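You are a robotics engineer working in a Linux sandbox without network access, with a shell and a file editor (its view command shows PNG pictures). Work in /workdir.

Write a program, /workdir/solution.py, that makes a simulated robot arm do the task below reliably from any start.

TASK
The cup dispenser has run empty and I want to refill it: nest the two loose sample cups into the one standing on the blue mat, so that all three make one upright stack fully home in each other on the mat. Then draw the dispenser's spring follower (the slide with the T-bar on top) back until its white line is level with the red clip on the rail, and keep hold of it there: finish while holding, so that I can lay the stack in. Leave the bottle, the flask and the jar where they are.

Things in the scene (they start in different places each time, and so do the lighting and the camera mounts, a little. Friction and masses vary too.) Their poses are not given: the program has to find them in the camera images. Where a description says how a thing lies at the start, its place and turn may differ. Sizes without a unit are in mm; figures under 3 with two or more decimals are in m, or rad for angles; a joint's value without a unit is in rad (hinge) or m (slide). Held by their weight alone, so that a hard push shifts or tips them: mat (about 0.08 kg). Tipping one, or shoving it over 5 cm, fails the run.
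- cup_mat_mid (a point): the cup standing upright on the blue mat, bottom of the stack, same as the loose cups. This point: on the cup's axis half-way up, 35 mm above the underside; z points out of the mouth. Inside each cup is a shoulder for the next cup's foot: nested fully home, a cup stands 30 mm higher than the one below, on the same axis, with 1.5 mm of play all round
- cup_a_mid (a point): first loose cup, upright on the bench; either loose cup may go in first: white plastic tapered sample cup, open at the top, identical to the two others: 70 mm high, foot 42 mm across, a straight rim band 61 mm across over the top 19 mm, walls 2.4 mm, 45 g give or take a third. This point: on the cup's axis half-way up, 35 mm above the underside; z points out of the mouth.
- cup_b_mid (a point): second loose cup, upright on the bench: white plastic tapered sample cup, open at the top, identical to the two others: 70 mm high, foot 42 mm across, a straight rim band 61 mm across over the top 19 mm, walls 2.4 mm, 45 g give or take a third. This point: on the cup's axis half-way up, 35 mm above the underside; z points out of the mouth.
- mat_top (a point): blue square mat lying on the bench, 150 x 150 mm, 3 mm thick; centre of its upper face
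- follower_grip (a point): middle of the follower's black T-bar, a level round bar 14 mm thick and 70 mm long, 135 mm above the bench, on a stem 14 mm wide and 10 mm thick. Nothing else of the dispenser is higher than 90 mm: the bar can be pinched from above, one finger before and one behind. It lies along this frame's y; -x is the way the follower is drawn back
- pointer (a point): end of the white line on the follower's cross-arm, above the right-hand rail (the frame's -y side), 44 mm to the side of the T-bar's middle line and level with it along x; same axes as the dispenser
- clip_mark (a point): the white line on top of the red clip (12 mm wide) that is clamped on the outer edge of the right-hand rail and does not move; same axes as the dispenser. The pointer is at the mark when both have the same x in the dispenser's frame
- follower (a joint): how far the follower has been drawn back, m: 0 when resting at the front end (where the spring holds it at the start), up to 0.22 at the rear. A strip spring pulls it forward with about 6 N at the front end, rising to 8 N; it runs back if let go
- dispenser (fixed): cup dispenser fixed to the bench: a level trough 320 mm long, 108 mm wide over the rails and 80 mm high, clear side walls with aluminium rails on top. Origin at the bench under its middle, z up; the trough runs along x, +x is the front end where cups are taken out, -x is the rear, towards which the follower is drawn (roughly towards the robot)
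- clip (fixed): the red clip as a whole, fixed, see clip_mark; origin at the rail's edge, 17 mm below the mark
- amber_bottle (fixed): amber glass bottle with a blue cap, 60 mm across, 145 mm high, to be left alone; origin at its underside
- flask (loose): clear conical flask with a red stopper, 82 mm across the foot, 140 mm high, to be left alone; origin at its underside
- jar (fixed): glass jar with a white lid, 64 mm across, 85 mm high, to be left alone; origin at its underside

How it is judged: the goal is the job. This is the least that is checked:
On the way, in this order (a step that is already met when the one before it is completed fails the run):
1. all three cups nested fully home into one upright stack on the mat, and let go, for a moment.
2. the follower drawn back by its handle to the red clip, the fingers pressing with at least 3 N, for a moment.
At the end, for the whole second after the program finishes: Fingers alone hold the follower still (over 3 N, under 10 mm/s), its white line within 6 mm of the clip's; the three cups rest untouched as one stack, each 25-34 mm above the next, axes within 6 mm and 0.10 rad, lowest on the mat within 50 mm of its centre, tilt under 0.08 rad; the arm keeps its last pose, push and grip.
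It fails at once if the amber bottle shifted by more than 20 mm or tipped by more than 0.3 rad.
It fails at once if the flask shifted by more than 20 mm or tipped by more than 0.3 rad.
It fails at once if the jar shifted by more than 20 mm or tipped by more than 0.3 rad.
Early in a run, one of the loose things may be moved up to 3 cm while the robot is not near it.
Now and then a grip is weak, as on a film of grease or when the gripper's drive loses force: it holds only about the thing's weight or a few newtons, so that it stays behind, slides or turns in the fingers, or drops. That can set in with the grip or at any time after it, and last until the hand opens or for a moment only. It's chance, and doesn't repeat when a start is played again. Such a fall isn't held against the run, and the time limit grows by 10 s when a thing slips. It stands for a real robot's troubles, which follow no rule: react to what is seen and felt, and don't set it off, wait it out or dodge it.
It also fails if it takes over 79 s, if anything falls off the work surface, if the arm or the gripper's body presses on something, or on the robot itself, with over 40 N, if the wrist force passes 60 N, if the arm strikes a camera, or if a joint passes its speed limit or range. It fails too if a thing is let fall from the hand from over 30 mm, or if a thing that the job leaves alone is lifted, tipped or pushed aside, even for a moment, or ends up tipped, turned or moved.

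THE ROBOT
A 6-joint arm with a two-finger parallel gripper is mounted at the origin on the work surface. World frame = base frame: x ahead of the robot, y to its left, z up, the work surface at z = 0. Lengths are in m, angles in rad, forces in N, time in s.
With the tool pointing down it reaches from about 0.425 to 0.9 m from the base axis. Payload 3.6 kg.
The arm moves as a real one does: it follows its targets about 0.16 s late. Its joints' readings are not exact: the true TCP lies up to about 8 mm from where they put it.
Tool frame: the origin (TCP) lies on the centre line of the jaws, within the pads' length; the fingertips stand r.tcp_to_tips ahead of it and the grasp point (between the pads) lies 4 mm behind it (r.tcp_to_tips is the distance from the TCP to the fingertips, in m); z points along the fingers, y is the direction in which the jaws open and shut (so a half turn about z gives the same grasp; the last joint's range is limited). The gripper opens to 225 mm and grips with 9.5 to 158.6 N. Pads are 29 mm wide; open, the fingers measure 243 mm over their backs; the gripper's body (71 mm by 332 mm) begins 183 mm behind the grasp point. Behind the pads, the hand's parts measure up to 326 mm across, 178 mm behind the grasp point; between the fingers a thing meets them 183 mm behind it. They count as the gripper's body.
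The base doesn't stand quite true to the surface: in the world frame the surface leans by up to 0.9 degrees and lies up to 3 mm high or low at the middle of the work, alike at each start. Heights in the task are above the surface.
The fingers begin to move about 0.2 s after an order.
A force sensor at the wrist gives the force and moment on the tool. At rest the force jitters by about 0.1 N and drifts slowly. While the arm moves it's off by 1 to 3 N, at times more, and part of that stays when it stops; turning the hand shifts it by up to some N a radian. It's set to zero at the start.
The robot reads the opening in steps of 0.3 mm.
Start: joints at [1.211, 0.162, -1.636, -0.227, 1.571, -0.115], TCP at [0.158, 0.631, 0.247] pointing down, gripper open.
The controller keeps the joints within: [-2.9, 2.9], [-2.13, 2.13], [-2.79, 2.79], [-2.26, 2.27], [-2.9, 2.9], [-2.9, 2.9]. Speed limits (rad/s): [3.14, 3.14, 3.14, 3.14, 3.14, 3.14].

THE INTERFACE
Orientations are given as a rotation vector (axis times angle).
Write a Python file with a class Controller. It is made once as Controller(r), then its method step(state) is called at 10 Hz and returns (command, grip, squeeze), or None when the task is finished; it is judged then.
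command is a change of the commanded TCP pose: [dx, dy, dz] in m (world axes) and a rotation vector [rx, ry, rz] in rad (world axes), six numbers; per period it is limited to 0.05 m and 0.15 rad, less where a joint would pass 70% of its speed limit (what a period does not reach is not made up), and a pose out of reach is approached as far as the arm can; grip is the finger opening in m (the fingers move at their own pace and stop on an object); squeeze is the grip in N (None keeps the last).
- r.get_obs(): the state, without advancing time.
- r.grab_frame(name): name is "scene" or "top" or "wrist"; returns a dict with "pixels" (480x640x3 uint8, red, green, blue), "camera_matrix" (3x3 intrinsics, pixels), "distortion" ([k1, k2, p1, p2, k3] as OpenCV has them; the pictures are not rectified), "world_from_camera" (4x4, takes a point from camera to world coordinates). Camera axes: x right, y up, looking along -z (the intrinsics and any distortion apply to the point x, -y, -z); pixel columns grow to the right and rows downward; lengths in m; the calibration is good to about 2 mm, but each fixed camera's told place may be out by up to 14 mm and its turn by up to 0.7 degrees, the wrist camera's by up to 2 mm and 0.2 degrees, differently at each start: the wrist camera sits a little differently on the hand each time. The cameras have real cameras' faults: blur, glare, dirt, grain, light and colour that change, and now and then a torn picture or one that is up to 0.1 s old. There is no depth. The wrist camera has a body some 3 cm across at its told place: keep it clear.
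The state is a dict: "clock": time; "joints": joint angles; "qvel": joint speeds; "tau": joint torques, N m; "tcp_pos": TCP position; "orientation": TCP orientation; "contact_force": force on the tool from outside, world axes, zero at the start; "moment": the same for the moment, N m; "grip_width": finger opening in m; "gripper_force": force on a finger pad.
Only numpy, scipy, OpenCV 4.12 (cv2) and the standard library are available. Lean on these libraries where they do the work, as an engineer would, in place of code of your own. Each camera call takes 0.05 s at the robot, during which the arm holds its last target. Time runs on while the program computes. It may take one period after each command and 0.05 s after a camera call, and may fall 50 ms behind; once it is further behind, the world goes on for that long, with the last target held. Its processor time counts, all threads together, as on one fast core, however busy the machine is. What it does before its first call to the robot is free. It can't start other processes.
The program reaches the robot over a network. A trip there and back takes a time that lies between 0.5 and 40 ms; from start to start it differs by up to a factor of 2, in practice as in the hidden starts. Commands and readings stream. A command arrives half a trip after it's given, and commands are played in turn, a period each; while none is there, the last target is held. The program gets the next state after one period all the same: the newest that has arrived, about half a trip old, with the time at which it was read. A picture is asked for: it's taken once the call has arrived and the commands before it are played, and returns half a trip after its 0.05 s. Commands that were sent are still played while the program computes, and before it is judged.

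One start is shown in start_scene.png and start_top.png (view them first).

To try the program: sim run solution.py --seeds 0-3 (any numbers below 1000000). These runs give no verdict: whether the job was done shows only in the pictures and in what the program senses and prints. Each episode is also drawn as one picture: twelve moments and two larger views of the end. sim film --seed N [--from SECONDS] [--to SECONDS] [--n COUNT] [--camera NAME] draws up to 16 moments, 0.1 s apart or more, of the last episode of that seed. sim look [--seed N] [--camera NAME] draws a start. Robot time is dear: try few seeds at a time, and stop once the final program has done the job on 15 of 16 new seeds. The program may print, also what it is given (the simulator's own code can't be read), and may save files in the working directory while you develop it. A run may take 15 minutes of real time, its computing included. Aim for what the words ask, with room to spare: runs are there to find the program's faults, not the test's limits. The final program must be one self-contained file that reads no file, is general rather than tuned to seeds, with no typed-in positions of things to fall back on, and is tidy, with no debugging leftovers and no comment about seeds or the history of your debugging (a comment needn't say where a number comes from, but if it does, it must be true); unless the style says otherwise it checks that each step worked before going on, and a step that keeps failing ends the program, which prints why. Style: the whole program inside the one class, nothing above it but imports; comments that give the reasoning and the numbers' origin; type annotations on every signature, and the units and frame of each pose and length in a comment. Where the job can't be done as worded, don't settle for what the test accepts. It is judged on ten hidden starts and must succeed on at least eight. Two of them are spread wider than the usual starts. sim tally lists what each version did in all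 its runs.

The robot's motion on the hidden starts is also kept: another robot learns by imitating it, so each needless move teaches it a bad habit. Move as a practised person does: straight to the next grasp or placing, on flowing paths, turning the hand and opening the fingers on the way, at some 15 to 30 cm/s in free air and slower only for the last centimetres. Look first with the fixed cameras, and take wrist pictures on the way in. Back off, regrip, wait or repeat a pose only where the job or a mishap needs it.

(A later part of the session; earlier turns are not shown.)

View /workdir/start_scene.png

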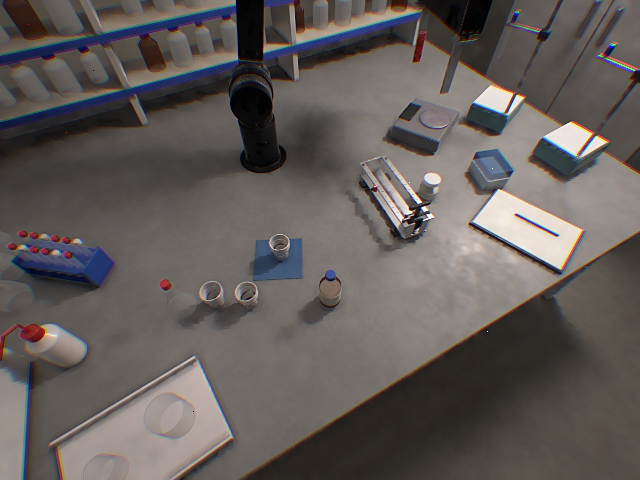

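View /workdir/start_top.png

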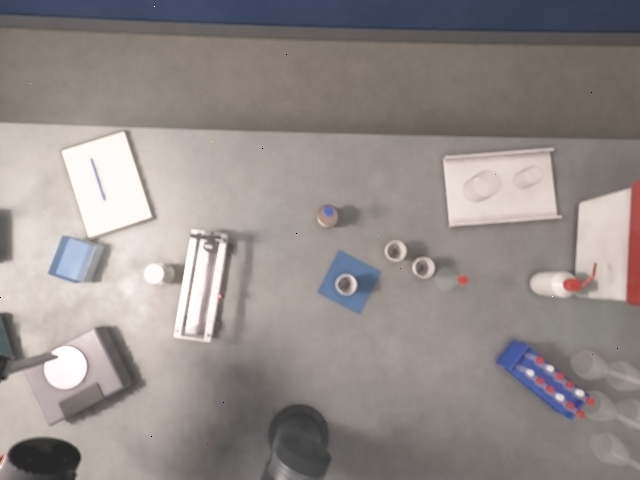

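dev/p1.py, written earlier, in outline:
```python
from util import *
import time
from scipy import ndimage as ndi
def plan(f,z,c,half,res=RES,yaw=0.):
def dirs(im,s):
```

```bash
cd /workdir; cat > dev/p4.py <<'E'
from p1 import *
from scipy.optimize import least_squares
import sys
def ringk(r,res):
    n=int(r/res)+4;a=np.arange(-n,n+1)*res;X,Y=np.meshgrid(a,a,indexing='ij');R=np.hypot(X,Y)+1e-9
    w=np.exp(-.5*((R-r)/res)**2);w/=w.sum();return w*X/R,w*Y/R
def rim(f,p,reach=.04):
    res=.001;h=reach+.036
    g=dirs(plan(f,p[2],p,(h,h),res),1.)
    s=0
    for r,w in((.031,-1),(.0275,.5)):
        kx,ky=ringk(r,res);s=s+w*(cv2.filter2D(g[0],-1,kx)+cv2.filter2D(g[1],-1,ky))
    s=s[36:-36,36:-36];c=p[:2]+np.array(np.unravel_index(s.argmax(),s.shape))*res-reach
    a=np.linspace(0,2*np.pi,72,endpoint=False);u=np.stack([np.cos(a),np.sin(a)],1);rr=np.arange(-.004,.0041,.00025)
    r0=.0305
    for it in range(2):
        P=c+u[:,None]*(r0+rr)[None,:,None];P=np.concatenate([P,np.full(P.shape[:2]+(1,),p[2])],2)
        G=cv2.remap(f['pixels'],proj(f,P).astype(np.float32),None,cv2.INTER_CUBIC).astype(float)[...,1]
        D=-ndi.gaussian_filter1d(G,2,axis=1,order=1)
        k=D[:,1:-1].argmax(1)+1;i=np.arange(72);l,m,r=D[i,k-1],D[i,k],D[i,k+1]
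        e=rr[k]+.00025*np.clip(.5*(l-r)/np.minimum(l-2*m+r,-1e-6),-1,1)
        A=np.c_[u,np.ones(72)];ok=m>.5
        x=least_squares(lambda x:A[ok]@x-e[ok]*1e3,np.zeros(3),loss='cauchy',f_scale=.3).x*1e-3
        c=c+x[:2];r0+=x[2];inl=ok&(abs(A@x-e)<.0006)
    return c,r0,inl.mean(),s.max()
if __name__=='__main__':
 l=[]
 for sd,ps in((0,[(0.46,-0.012,.073),(0.534,-0.233,.07)]),(5,[(0.543,-0.013,.073),(0.553,-0.233,.07)])):
  log,fr=pickle.load(open(f'data/fly{sd}.pkl','rb'))
  for p in ps:
    p=np.array(p);print()
    for f in fr:
        uv=proj(f,p)
        if not(50<uv[0]<590 and 50<uv[1]<320):continue
        c,r,inl,s=rim(f,p);cam=f['world_from_camera'][:3,3];q=cam+(np.r_[c,p[2]]-cam)*.0305/r
        print('%-10s'%f['tag'],c*1e3,'%.2f %.2f %.2f'%(r*1e3,inl,s),(q*1e3).round(1),f['st']['tcp_pos'].round(3),'%.3f'%(f['st']['clock']-f['st0']['clock']))
        l.append(plan(f,p[2],c,(.05,.05),.0005).astype(np.uint8)[...,::-1])
 cv2.imwrite('pics/o.png',tile(l,9))
E
python3 dev/p4.py; python3 - <<'E'
import pickle,numpy as np
np.set_printoptions(precision=4,suppress=True,linewidth=170)
log,fr=pickle.load(open('/workdir/data/fly0.pkl','rb'))
for s in log[:62]+log[62::6]: print('%.2f'%s['clock'],s['cmd'],((s['tcp_pos']-s['cmd'][:3])*1e3).round(1),s['contact_force'].round(1),'%.4f'%s['grip_width'],s['joints'].round(2))
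E
```

View /workdir/pics/o.png

```text

tomat_mv   [470.7985 -10.3193] 30.26 0.54 0.84 [470.9 -11.9  69.5] [0.393 0.132 0.228] 0.058
tomat_mv   [471.9595 -10.0019] 30.55 0.75 0.93 [472.   -9.9  73.7] [0.431 0.04  0.219] 0.067
tomat_mv   [472.3693 -10.0637] 30.48 0.89 0.93 [472.3 -10.1  72.8] [ 0.455 -0.004  0.22 ] 0.058
mat22      [472.4601 -10.077 ] 30.42 0.93 0.93 [472.3 -10.1  71.8] [ 0.46  -0.012  0.22 ] 0.067
down_mv    [472.4918 -10.0733] 30.45 0.92 0.94 [472.4 -10.1  72.2] [ 0.462 -0.013  0.221] 0.067
down_mv    [472.5442 -10.208 ] 30.39 0.89 0.93 [472.3 -10.3  71.5] [ 0.462 -0.013  0.203] 0.058
down_mv    [472.6231 -10.5528] 30.36 0.89 0.90 [472.3 -10.7  71.2] [ 0.462 -0.013  0.169] 0.067
down_mv    [472.8717 -10.8344] 30.32 0.85 0.90 [472.5 -11.   70.9] [ 0.462 -0.013  0.137] 0.067
down_mv    [473.0522 -10.8781] 30.24 0.86 0.85 [472.5 -11.1  70.1] [ 0.46  -0.013  0.122] 0.058
mat12      [473.0631 -10.9314] 30.26 0.82 0.85 [472.5 -11.1  70.3] [ 0.46  -0.012  0.12 ] 0.067
mat12      [473.0505 -10.924 ] 30.24 0.83 0.85 [472.5 -11.1  70.2] [ 0.46  -0.012  0.12 ] 0.125
mat12y     [473.4772 -10.7242] 30.27 0.93 0.95 [473.4 -10.1  70.5] [ 0.46  -0.012  0.12 ] 0.058
mat12y     [473.0886 -11.5816] 30.29 0.72 0.92 [473.  -12.1  70.7] [ 0.46  -0.012  0.12 ] 0.067
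toa_mv     [473.0728 -11.6199] 30.28 0.71 0.92 [473.  -12.2  70.5] [ 0.459 -0.013  0.119] 0.067
toa_mv     [473.1528 -11.4807] 30.42 0.75 0.92 [473.1 -11.7  72.1] [ 0.459 -0.021  0.116] 0.058
toa_mv     [473.4053 -11.5331] 30.53 0.88 0.88 [473.4 -11.5  73.3] [ 0.469 -0.045  0.118] 0.067
toa_mv     [473.5514 -11.9299] 30.46 1.00 0.86 [473.5 -11.9  72.5] [ 0.482 -0.082  0.119] 0.067
toa_mv     [473.6069 -12.0733] 30.68 0.96 0.96 [474.1 -12.3  75. ] [ 0.497 -0.126  0.119] 0.067
toa_mv     [473.3654 -11.5973] 30.81 1.00 0.98 [474.4 -12.6  76.4] [ 0.512 -0.17   0.119] 0.067
toa_mv     [473.0141 -10.9443] 30.85 0.99 0.97 [474.4 -12.7  76.8] [ 0.525 -0.205  0.121] 0.058
tobar_mv   [473.0189  -9.5037] 30.67 1.00 0.97 [473.8 -10.6  75.4] [ 0.533 -0.233  0.218] 0.067
tobar_mv   [474.2813  -9.5971] 30.87 0.72 0.94 [476.6 -10.   78.3] [0.63  0.049 0.225] 0.067
tobar_mv   [474.1043  -8.8757] 30.34 0.86 0.93 [473.1  -9.   70.6] [0.647 0.101 0.225] 0.067

mat22      [ 534.2873 -227.1828] 30.21 0.82 0.77 [ 534.2 -229.4   65.9] [ 0.46  -0.012  0.22 ] 0.067
down_mv    [ 534.2964 -227.2917] 30.22 0.88 0.77 [ 534.2 -229.5   66. ] [ 0.462 -0.013  0.221] 0.067
down_mv    [ 534.2473 -227.1108] 30.17 0.90 0.76 [ 534.2 -229.8   65.3] [ 0.462 -0.013  0.203] 0.058
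toa_mv     [ 535.2568 -228.9385] 30.61 0.50 0.49 [ 535.3 -228.3   71.2] [ 0.497 -0.126  0.119] 0.067
toa_mv     [ 535.5244 -227.3578] 32.54 0.38 0.61 [ 538.2 -220.    91. ] [ 0.512 -0.17   0.119] 0.067
toa_mv     [ 535.9214 -229.8329] 30.51 0.65 0.86 [ 535.9 -229.8   70.1] [ 0.525 -0.205  0.121] 0.058
toa_mv     [ 535.9105 -229.7757] 30.53 0.78 0.85 [ 536.  -229.7   70.4] [ 0.532 -0.226  0.12 ] 0.067
toa_mv     [ 535.8008 -229.9746] 30.44 0.79 0.84 [ 535.6 -230.    69.3] [ 0.534 -0.233  0.12 ] 0.067
a12        [ 535.8379 -229.9696] 30.45 0.81 0.84 [ 535.7 -230.    69.5] [ 0.534 -0.233  0.12 ] 0.058
a09        [ 535.9693 -230.3386] 30.44 0.72 0.83 [ 535.8 -230.4   69.4] [ 0.534 -0.233  0.09 ] 0.067
tobar_mv   [ 535.7196 -228.7975] 30.66 0.86 0.92 [ 536.1 -228.7   72.3] [ 0.533 -0.233  0.218] 0.067
tobar_mv   [ 535.5656 -228.7763] 30.65 0.82 0.93 [ 536.  -228.6   72.1] [ 0.541 -0.214  0.22 ] 0.058
tobar_mv   [ 535.5516 -228.5958] 30.72 0.78 0.93 [ 536.3 -228.2   73.2] [ 0.557 -0.168  0.221] 0.067
tobar_mv   [ 535.5203 -227.6561] 30.80 0.74 0.80 [ 536.6 -226.8   74.2] [ 0.579 -0.1    0.224] 0.067
tobar_mv   [ 534.8767 -226.1672] 30.61 0.76 0.75 [ 535.3 -225.7   71.6] [ 0.605 -0.025  0.224] 0.058

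tomat_mv   [541.1148  -3.9239] 30.97 0.57 0.88 [540.7  -0.9  79.6] [0.454 0.128 0.224] 0.067
tomat_mv   [542.2302  -4.4243] 30.71 0.79 0.99 [542.5  -3.8  76. ] [0.507 0.039 0.22 ] 0.067
tomat_mv   [542.6565  -5.1229] 30.25 0.82 0.98 [542.1  -5.4  69.5] [ 0.537 -0.005  0.22 ] 0.067
mat22      [542.672   -5.2201] 30.17 0.82 0.98 [541.8  -5.4  68.2] [ 0.543 -0.013  0.22 ] 0.058
down_mv    [542.5884  -5.2469] 30.15 0.78 0.99 [541.6  -5.4  68. ] [ 0.545 -0.014  0.22 ] 0.067
down_mv    [542.6206  -5.3237] 30.09 0.81 0.99 [541.5  -5.5  67.2] [ 0.545 -0.014  0.202] 0.067
down_mv    [542.7896  -5.5975] 30.08 0.76 0.98 [541.6  -5.8  67.6] [ 0.545 -0.014  0.168] 0.067
down_mv    [542.9872  -5.8547] 30.04 0.76 0.97 [541.7  -6.1  67.5] [ 0.544 -0.014  0.137] 0.058
down_mv    [543.5073  -5.8072] 29.86 0.74 0.88 [541.8  -6.2  65.8] [ 0.543 -0.013  0.122] 0.058
mat12      [543.3732  -5.9436] 29.98 0.69 0.89 [542.   -6.2  67.2] [ 0.543 -0.013  0.12 ] 0.067
mat12      [543.273   -5.9721] 29.98 0.74 0.89 [541.9  -6.3  67.2] [ 0.543 -0.013  0.12 ] 0.125
mat12y     [540.7295  -7.827 ] 29.88 0.97 1.01 [540.1  -6.1  66.1] [ 0.543 -0.013  0.12 ] 0.058
mat12y     [542.3698  -3.868 ] 30.07 0.78 0.96 [542.   -4.9  68.3] [ 0.543 -0.013  0.12 ] 0.058
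toa_mv     [542.3705  -3.9267] 30.05 0.76 0.96 [542.  -5.  68.] [ 0.543 -0.014  0.12 ] 0.067
toa_mv     [542.5016  -3.9276] 30.09 0.79 0.94 [542.2  -4.8  68.5] [ 0.542 -0.023  0.119] 0.067
toa_mv     [542.8053  -4.2753] 30.11 0.96 0.95 [542.4  -4.9  68.7] [ 0.541 -0.046  0.117] 0.067
toa_mv     [543.3018  -4.9397] 30.14 1.00 0.92 [542.8  -5.   69.1] [ 0.544 -0.081  0.118] 0.058
toa_mv     [543.793   -5.6366] 30.29 0.89 0.99 [543.4  -5.3  70.7] [ 0.548 -0.127  0.119] 0.067
toa_mv     [543.961   -5.8871] 30.29 0.92 1.05 [543.4  -5.2  70.6] [ 0.55  -0.17   0.119] 0.067
toa_mv     [544.0292  -5.9213] 30.23 0.93 1.06 [543.3  -4.5  70. ] [ 0.551 -0.205  0.119] 0.067
toa_mv     [544.0516  -5.8412] 30.19 0.94 1.04 [543.2  -3.9  69.6] [ 0.552 -0.225  0.119] 0.058
toa_mv     [544.03    -5.8705] 30.15 0.96 1.04 [543.   -3.5  69.1] [ 0.553 -0.233  0.12 ] 0.067
a12        [544.0425  -5.879 ] 30.11 0.96 1.02 [542.9  -3.2  68.7] [ 0.553 -0.233  0.12 ] 0.067
tobar_mv   [543.8877  -4.9515] 30.16 0.96 1.07 [542.9  -2.6  68.1] [ 0.552 -0.232  0.218] 0.058
tobar_mv   [543.6802  -5.1832] 30.29 0.93 1.07 [543.   -3.8  69.9] [ 0.559 -0.21   0.224] 0.058
tobar_mv   [543.344   -6.1804] 30.64 0.67 0.96 [543.8  -6.9  75. ] [ 0.567 -0.151  0.224] 0.067
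tobar_mv   [541.8107  -7.5741] 30.27 0.56 0.51 [541.   -6.9  69.7] [ 0.578 -0.063  0.224] 0.067
tobar_mv   [542.8013  -6.6179] 31.44 0.74 0.90 [546.   -7.4  86. ] [0.587 0.034 0.223] 0.058
tobar_mv   [541.3988  -5.124 ] 31.25 0.71 0.90 [543.8  -4.   83.5] [0.599 0.126 0.224] 0.058

tomat_mv   [ 552.717  -225.1461] 30.21 0.90 0.88 [ 552.1 -227.5   65.8] [ 0.537 -0.005  0.22 ] 0.067
mat22      [ 552.8645 -225.2987] 30.19 0.89 0.90 [ 552.1 -227.7   65.5] [ 0.543 -0.013  0.22 ] 0.058
down_mv    [ 552.8181 -225.3165] 30.20 0.89 0.91 [ 552.1 -227.7   65.6] [ 0.545 -0.014  0.22 ] 0.067
down_mv    [ 552.9484 -225.2633] 30.22 0.90 0.90 [ 552.3 -227.4   66.1] [ 0.545 -0.014  0.202] 0.067
toa_mv     [ 555.8771 -223.1765] 31.09 0.36 0.80 [ 557.1 -221.    76.4] [ 0.55  -0.17   0.119] 0.067
toa_mv     [ 554.635  -226.5995] 30.24 0.61 0.92 [ 554.  -227.2   67.1] [ 0.551 -0.205  0.119] 0.067
toa_mv     [ 555.7851 -227.1129] 30.83 0.65 0.93 [ 556.6 -226.8   73.6] [ 0.552 -0.225  0.119] 0.058
toa_mv     [ 554.8498 -227.328 ] 30.14 0.72 0.92 [ 553.9 -227.6   66. ] [ 0.553 -0.233  0.12 ] 0.067
a12        [ 554.8631 -227.3557] 30.16 0.69 0.93 [ 554.  -227.6   66.2] [ 0.553 -0.233  0.12 ] 0.067
a09        [ 557.0965 -228.3004] 30.44 0.56 0.55 [ 556.9 -228.3   69.3] [ 0.553 -0.233  0.09 ] 0.067
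tobar_mv   [ 554.5851 -226.5868] 30.28 0.83 1.03 [ 554.  -226.7   66.8] [ 0.552 -0.232  0.218] 0.058
tobar_mv   [ 554.4601 -226.5625] 30.34 0.78 1.04 [ 554.  -226.7   67.6] [ 0.559 -0.21   0.224] 0.058
tobar_mv   [ 554.1551 -226.3634] 30.59 0.68 1.00 [ 554.4 -226.2   71.4] [ 0.567 -0.151  0.224] 0.067
tobar_mv   [ 554.2614 -225.3763] 31.79 0.57 0.96 [ 558.4 -220.5   87.9] [ 0.578 -0.063  0.224] 0.067
0.00 [0. 0. 0. 0.] [157.4 630.4 246. ] [0. 0. 0.] 0.2248 [ 1.21  0.16 -1.64 -0.23  1.57 -0.12]
0.16 [0.1581 0.6309 0.247  1.3257] [-0.6 -0.5 -1. ] [-0.1  0.1  0. ] 0.2248 [ 1.21  0.16 -1.64 -0.23  1.57 -0.12]
0.26 [0.1585 0.6299 0.247  1.3237] [-1.1  0.5 -0.9] [-0.   0.2  0.3] 0.2248 [ 1.21  0.16 -1.64 -0.23  1.57 -0.12]
0.36 [0.1597 0.6275 0.2469 1.3187] [-2.2  2.9 -0.8] [-0.1  0.   0.2] 0.2174 [ 1.21  0.16 -1.64 -0.23  1.57 -0.12]
0.46 [0.1618 0.623  0.2467 1.3094] [-4.   6.2 -0.1] [-0.7  0.9  0.9] 0.2048 [ 1.21  0.16 -1.64 -0.23  1.57 -0.12]
0.62 [0.165  0.616  0.2464 1.2952] [-4.9  7.1 -0.5] [-1.   1.1 -0. ] 0.1825 [ 1.2   0.15 -1.65 -0.23  1.57 -0.11]
0.72 [0.1696 0.6064 0.246  1.2752] [-6.8 12.1 -0.1] [-1.1  0.9  0.2] 0.1687 [ 1.2   0.14 -1.66 -0.23  1.57 -0.11]
0.82 [0.1755 0.5938 0.2454 1.2492] [-8.7 16.6  0.2] [-1.2  1.1  0.4] 0.1553 [ 1.19  0.12 -1.68 -0.24  1.57 -0.1 ]
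0.93 [0.1828 0.5781 0.2448 1.217 ] [-10.6  21.2   0.5] [-0.8  1.  -0.3] 0.1419 [ 1.17  0.1  -1.71 -0.24  1.57 -0.09]
1.09 [0.1916 0.5595 0.244  1.1786] [-10.2  20.6   0.7] [-1.3  2.2  0.5] 0.1193 [ 1.14  0.07 -1.75 -0.25  1.57 -0.08]
1.19 [0.2017 0.538  0.2431 1.1341] [-14.   28.9   0.9] [-1.   1.9  0.2] 0.1058 [ 1.13  0.04 -1.78 -0.25  1.57 -0.07]
1.29 [0.2131 0.5137 0.2421 1.084 ] [-16.4  34.4   1.3] [-1.2  0.9  0.1] 0.0935 [ 1.1   0.01 -1.82 -0.25  1.57 -0.06]
1.39 [0.2257 0.4868 0.2409 1.0287] [-18.3  38.8   1.6] [-0.5  1.7 -0. ] 0.0904 [ 1.06 -0.03 -1.86 -0.26  1.57 -0.05]
1.55 [0.2393 0.4578 0.2397 0.9688] [-16.1  34.4   1.6] [-1.2  2.7  0.3] 0.0901 [ 1.01 -0.09 -1.92 -0.26  1.57 -0.03]
1.65 [0.2539 0.4269 0.2384 0.9051] [-19.8  44.3   2.5] [-0.8  2.6  0.6] 0.0901 [ 0.97 -0.13 -1.95 -0.26  1.57 -0.03]
1.75 [0.2691 0.3945 0.2371 0.8382] [-20.4  50.2   4. ] [0.  2.  0.8] 0.0901 [ 0.91 -0.17 -1.99 -0.25  1.57 -0.02]
1.85 [0.2849 0.3609 0.2357 0.769 ] [-21.1  52.7   4.3] [ 0.6  0.4 -0.2] 0.0901 [ 0.85 -0.22 -2.03 -0.25  1.57 -0.02]
2.02 [0.3009 0.3267 0.2342 0.6985] [-16.6  42.2   3.7] [-1.3  2.5  0.4] 0.0901 [ 0.75 -0.28 -2.08 -0.23  1.57 -0.02]
2.12 [0.3171 0.2923 0.2328 0.6275] [-20.5  51.3   4. ] [-1.1  1.7  1. ] 0.0901 [ 0.69 -0.32 -2.1  -0.22  1.57 -0.03]
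2.22 [0.3331 0.2581 0.2313 0.557 ] [-21.3  53.7   4.1] [-0.7 -0.3  0.5] 0.0901 [ 0.61 -0.35 -2.13 -0.21  1.57 -0.04]
2.32 [0.3489 0.2245 0.2299 0.4878] [-21.1  53.4   4.1] [0.1 0.8 1.5] 0.0901 [ 0.53 -0.38 -2.15 -0.21  1.57 -0.06]
2.48 [0.3641 0.1921 0.2286 0.4209] [-15.4  40.    3.4] [-1.2  1.6  0. ] 0.0901 [ 0.41 -0.41 -2.17 -0.2   1.57 -0.08]
2.58 [0.3787 0.1612 0.2273 0.3572] [-18.4  46.4   3.6] [-0.3  1.1  0.6] 0.0901 [ 0.34 -0.42 -2.17 -0.2   1.57 -0.1 ]
2.68 [0.3923 0.1322 0.2261 0.2973] [-18.9  46.1   3.1] [ 0.7 -0.3 -0.1] 0.0901 [ 0.26 -0.42 -2.18 -0.2   1.57 -0.12]
2.78 [0.4049 0.1053 0.2249 0.242 ] [-19.6  43.1   3. ] [ 1.2 -1.3 -2.3] 0.0901 [ 0.19 -0.42 -2.18 -0.2   1.57 -0.14]
2.94 [0.4163 0.081  0.2239 0.1919] [-15.3  30.4   2.7] [0.8 0.8 0.7] 0.0901 [ 0.09 -0.41 -2.18 -0.21  1.57 -0.16]
3.04 [0.4264 0.0595 0.223  0.1474] [-18.   32.7   0.9] [ 0.4 -0.1  1.5] 0.0901 [ 0.04 -0.4  -2.18 -0.21  1.57 -0.16]
3.14 [0.4352 0.0409 0.2222 0.109 ] [-18.8  30.4  -1.4] [ 0.6 -1.  -0.5] 0.0901 [-0.01 -0.38 -2.18 -0.22  1.57 -0.17]
3.24 [0.4425 0.0252 0.2216 0.0768] [-17.1  26.5  -1.7] [ 1.3 -1.7  0.4] 0.0901 [-0.05 -0.36 -2.17 -0.24  1.57 -0.18]
3.41 [0.4484 0.0126 0.221  0.0508] [-11.9  16.   -1.7] [-0.4 -0.5  0.1] 0.0901 [-0.11 -0.34 -2.16 -0.25  1.57 -0.18]
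3.51 [0.453  0.003  0.2206 0.0308] [-10.3  15.7  -0.8] [ 1.2 -0.5 -0.2] 0.0901 [-0.13 -0.33 -2.15 -0.25  1.57 -0.19]
3.61 [ 0.4562 -0.004   0.2203  0.0166] [-7.7 12.4 -0.4] [ 1.  -1.1 -0.6] 0.0901 [-0.15 -0.31 -2.14 -0.26  1.57 -0.19]
3.71 [ 0.4583 -0.0085  0.2201  0.0073] [-5.4  8.6 -0.4] [ 1.1 -1.9  0.1] 0.0901 [-0.17 -0.3  -2.14 -0.27  1.57 -0.19]
3.87 [ 0.4595 -0.0109  0.22    0.0023] [-2.5  3.4 -0.5] [ 1. -1.  0.] 0.0901 [-0.18 -0.29 -2.13 -0.27  1.57 -0.19]
3.97 [ 0.4599 -0.0119  0.22    0.0003] [-1.7  2.  -0.5] [ 0.7 -1.   0. ] 0.0901 [-0.19 -0.28 -2.13 -0.27  1.57 -0.19]
4.07 [ 0.46  -0.012  0.22   0.   ] [-1.   0.6 -0.5] [ 0.8 -0.8  0.6] 0.0901 [-0.19 -0.28 -2.13 -0.27  1.57 -0.19]
4.17 [ 0.46  -0.012  0.22   0.   ] [-0.6 -0.1 -0.5] [ 0.6 -0.9  0.2] 0.0901 [-0.19 -0.28 -2.13 -0.27  1.57 -0.19]
4.27 [ 0.46  -0.012  0.22   0.   ] [-0.5 -0.3 -0.5] [ 0.8 -0.6  0.2] 0.0901 [-0.19 -0.28 -2.13 -0.27  1.57 -0.19]
4.37 [ 0.46  -0.012  0.22   0.   ] [-0.5 -0.3 -0.5] [ 0.8 -0.5  0.1] 0.0901 [-0.19 -0.28 -2.13 -0.27  1.57 -0.19]
4.47 [ 0.46  -0.012  0.22   0.   ] [-0.5 -0.3 -0.4] [ 0.7 -0.6 -0. ] 0.0901 [-0.19 -0.28 -2.13 -0.27  1.57 -0.19]
4.57 [ 0.46  -0.012  0.22   0.   ] [-0.5 -0.3 -0.4] [ 0.8 -0.6  0.2] 0.0901 [-0.19 -0.28 -2.13 -0.27  1.57 -0.19]
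4.73 [ 0.46   -0.012   0.2191  0.    ] [-0.5 -0.3  0.4] [ 0.8 -0.7  0.2] 0.0901 [-0.19 -0.28 -2.13 -0.27  1.57 -0.19]
4.83 [ 0.46   -0.012   0.2142  0.    ] [ 0.4 -0.5  5.6] [ 0.1 -0.6 -0.2] 0.0901 [-0.19 -0.28 -2.13 -0.28  1.57 -0.19]
5.00 [ 0.46   -0.012   0.2037  0.    ] [ 3.1 -1.  14.7] [ 0.9 -0.9  2.4] 0.0901 [-0.19 -0.28 -2.13 -0.29  1.57 -0.19]
5.10 [ 0.46   -0.012   0.1883  0.    ] [ 2.2 -0.8 22. ] [-0.1 -0.6  1.2] 0.0901 [-0.19 -0.27 -2.15 -0.32  1.57 -0.19]
5.26 [ 0.46  -0.012  0.17   0.   ] [ 1.2 -0.7 22.3] [ 0.4 -1.   1.6] 0.0901 [-0.19 -0.25 -2.19 -0.37  1.57 -0.19]
5.36 [ 0.46   -0.012   0.1517  0.    ] [ 2.  -0.8 28. ] [ 0.8 -0.6  2.1] 0.0901 [-0.19 -0.24 -2.22 -0.42  1.57 -0.19]
5.53 [ 0.46   -0.012   0.1363  0.    ] [ 1.1 -0.6 19.8] [ 0.2 -0.9  0.9] 0.0901 [-0.19 -0.21 -2.28 -0.5   1.57 -0.19]
5.62 [ 0.46   -0.012   0.1258  0.    ] [ 1.7 -0.8 19.2] [ 0.6 -0.5  0.4] 0.0901 [-0.19 -0.19 -2.3  -0.54  1.57 -0.19]
5.79 [ 0.46   -0.012   0.1209  0.    ] [ 1.  -0.6  8.2] [ 0.9 -1.2 -0.1] 0.0901 [-0.19 -0.17 -2.34 -0.6   1.57 -0.19]
5.89 [ 0.46  -0.012  0.12   0.   ] [ 0.7 -0.6  4.2] [ 0.7 -1.1 -0.2] 0.0901 [-0.19 -0.16 -2.35 -0.62  1.57 -0.19]
6.05 [ 0.46  -0.012  0.12   0.   ] [ 0.  -0.4  0.5] [ 0.6 -0.7  0. ] 0.0901 [-0.19 -0.15 -2.36 -0.64  1.57 -0.19]
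6.15 [ 0.46  -0.012  0.12   0.   ] [-0.1 -0.4  0. ] [ 0.8 -0.7  0.1] 0.0901 [-0.19 -0.15 -2.36 -0.64  1.57 -0.19]
6.25 [ 0.46  -0.012  0.12   0.   ] [-0.2 -0.4 -0.2] [ 0.7 -0.6  0.2] 0.0901 [-0.19 -0.15 -2.36 -0.64  1.57 -0.19]
6.35 [ 0.46  -0.012  0.12   0.   ] [-0.3 -0.4 -0.3] [ 0.8 -0.6  0.4] 0.0901 [-0.19 -0.15 -2.36 -0.64  1.57 -0.19]
6.45 [ 0.46  -0.012  0.12   0.   ] [-0.4 -0.4 -0.3] [ 0.8 -0.6  0.2] 0.0901 [-0.19 -0.15 -2.36 -0.64  1.57 -0.19]
6.67 [ 0.46   -0.012   0.12   -0.0013] [-0.4 -0.4 -0.4] [ 0.7 -0.6  0.4] 0.0901 [-0.19 -0.15 -2.36 -0.64  1.57 -0.19]
6.78 [ 0.46   -0.012   0.12   -0.0098] [-0.4 -0.3 -0.4] [ 0.8 -0.8  0.3] 0.0901 [-0.19 -0.15 -2.36 -0.64  1.57 -0.19]
6.88 [ 0.46   -0.012   0.12   -0.0307] [-0.4 -0.3 -0.4] [ 0.7 -0.8  0.3] 0.0901 [-0.19 -0.15 -2.36 -0.64  1.57 -0.19]
6.97 [ 0.46   -0.012   0.12   -0.0674] [-0.4 -0.3 -0.4] [ 0.7 -0.7  0.4] 0.0901 [-0.19 -0.15 -2.36 -0.64  1.57 -0.17]
7.08 [ 0.46   -0.012   0.12   -0.1215] [-0.4 -0.3 -0.4] [ 0.7 -0.7  0.5] 0.0901 [-0.19 -0.15 -2.36 -0.64  1.57 -0.14]
7.17 [ 0.46   -0.012   0.12   -0.1934] [-0.4 -0.3 -0.4] [ 0.5 -0.5  0.4] 0.0901 [-0.19 -0.15 -2.36 -0.64  1.57 -0.1 ]
7.28 [ 0.46   -0.012   0.12   -0.2819] [-0.4 -0.3 -0.4] [ 0.8 -1.   0. ] 0.0901 [-0.19 -0.15 -2.36 -0.64  1.57 -0.04]
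7.88 [ 0.46   -0.012   0.12   -1.0001] [-0.4 -0.4 -0.4] [ 0.7 -0.8  0.5] 0.0901 [-0.19 -0.15 -2.36 -0.64  1.57  0.61]
8.47 [ 0.46   -0.012   0.12   -1.4693] [-0.5 -0.3 -0.5] [-0.2 -1.8  0.6] 0.0901 [-0.19 -0.15 -2.36 -0.64  1.57  1.2 ]
9.07 [ 0.46  -0.012  0.12  -1.5  ] [-0.5 -0.3 -0.5] [-0.  -1.7  0.4] 0.0901 [-0.19 -0.15 -2.36 -0.64  1.57  1.31]
9.73 [ 0.46   -0.012   0.12   -1.4661] [-0.4 -0.3 -0.5] [-0.1 -1.7  0.2] 0.0901 [-0.19 -0.15 -2.36 -0.64  1.57  1.31]
10.33 [ 0.46   -0.012   0.12   -1.1115] [-0.5 -0.3 -0.5] [ 0.4 -1.7  0. ] 0.0901 [-0.19 -0.15 -2.36 -0.64  1.57  1.05]
10.93 [ 0.46   -0.012   0.12   -0.3875] [-0.5 -0.3 -0.5] [ 0.9 -1.8 -0. ] 0.0901 [-0.19 -0.15 -2.36 -0.64  1.57  0.41]
11.53 [ 0.46   -0.012   0.12    0.4006] [-0.4 -0.3 -0.5] [ 0.5 -0.9  0.3] 0.0901 [-0.19 -0.15 -2.36 -0.64  1.57 -0.4 ]
12.13 [ 0.46   -0.012   0.12    0.8964] [-0.5 -0.3 -0.5] [ 0.4 -0.2  0. ] 0.0901 [-0.19 -0.15 -2.36 -0.64  1.57 -0.99]
12.73 [ 0.46  -0.012  0.12   1.   ] [-0.4 -0.3 -0.4] [0.1 0.  0.3] 0.0901 [-0.19 -0.15 -2.36 -0.64  1.57 -1.19]
13.40 [ 0.4601 -0.0123  0.12    0.9984] [-0.6 -0.  -0.5] [0.3 0.  0.3] 0.0901 [-0.19 -0.15 -2.36 -0.64  1.57 -1.19]
14.19 [ 0.4821 -0.078   0.12    0.7016] [-8.9 22.1 -1.4] [-0.5  1.9  0.2] 0.0901 [-0.28 -0.1  -2.32 -0.65  1.57 -1.08]
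14.99 [ 0.524  -0.2032  0.12    0.135 ] [-6.9 19.7 -0.4] [0.  0.2 0.2] 0.0901 [-0.48  0.07 -2.16 -0.66  1.57 -0.71]
15.78 [ 0.534 -0.233  0.12   0.   ] [-0.4 -0.2 -0.3] [ 1.1 -0.6  0.2] 0.0901 [-0.54  0.14 -2.07 -0.64  1.57 -0.54]
16.44 [ 0.534  -0.233   0.1137  0.    ] [-0.6 -0.2  5.1] [ 0.3 -0.8  1.1] 0.0901 [-0.54  0.14 -2.07 -0.64  1.57 -0.54]
17.04 [ 0.534 -0.233  0.09  -0.   ] [-0.3 -0.4 -0. ] [ 0.5 -1.   0.4] 0.0901 [-0.54  0.19 -2.12 -0.74  1.57 -0.54]
17.71 [ 0.534  -0.233   0.1173 -0.    ] [ -3.8   1.7 -27.1] [-1.1 -0.  -5.2] 0.0901 [-0.54  0.19 -2.11 -0.72  1.57 -0.54]
18.31 [ 0.534 -0.233  0.22   0.   ] [ -1.8   0.4 -14.6] [ 0.8 -1.   2.9] 0.0901 [-0.54  0.04 -1.9  -0.36  1.57 -0.54]
18.98 [ 0.5444 -0.2022  0.22   -0.1568] [ -5.8 -17.6  -0.1] [-0.1 -2.  -0.1] 0.0901 [-0.52  0.02 -1.87 -0.33  1.57 -0.44]
19.70 [ 0.5867 -0.0763  0.22   -0.7967] [-12.8 -40.2   3.9] [ 0.3 -2.4 -0.1] 0.0901 [-0.33  0.02 -1.87 -0.33  1.57  0.28]
20.43 [ 0.6357  0.0695  0.22   -1.5381] [-10.9 -34.7   4.5] [ 0.1 -1.1  0.4] 0.0901 [-0.06  0.11 -1.76 -0.32  1.57  1.31]
21.16 [ 0.6565  0.1315  0.22   -1.8533] [-2.2 -8.4  4.8] [ 0.1 -1.1  0.4] 0.0901 [ 0.07  0.2  -1.65 -0.3   1.57  1.89]
21.82 [ 0.657   0.133   0.22   -1.8608] [-0.4 -0.4 -0.3] [-0.1 -1.6  0.2] 0.0901 [ 0.09  0.22 -1.64 -0.29  1.57  1.95]
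22.49 [ 0.657   0.133   0.1801 -1.8608] [ 0.7 -0.2 19.6] [-1.1 -1.9  0.7] 0.0563 [ 0.09  0.24 -1.68 -0.35  1.57  1.95]
23.09 [ 0.657   0.133   0.165  -1.8608] [-0.2 -0.3 -0.1] [-0.3 -1.7  0.4] 0.0501 [ 0.09  0.27 -1.75 -0.45  1.57  1.95]
23.82 [ 0.6389  0.1384  0.165  -1.8608] [ 8.9 -3.4 -4.2] [ 1.3 -2.4  0.5] 0.0209 [ 0.09  0.26 -1.77 -0.45  1.57  1.95]
24.54 [ 0.5396  0.168   0.165  -1.8608] [19.4 -6.1 -0.5] [ 0.2 -2.   0.7] 0.0140 [ 0.15  0.08 -1.99 -0.49  1.57  2.01]
25.27 [ 0.5085  0.1773  0.165  -1.8608] [-0.1 -0.4 -0.4] [-0.5 -1.6  0.4] 0.0140 [ 0.2  -0.02 -2.09 -0.5   1.57  2.06]
```

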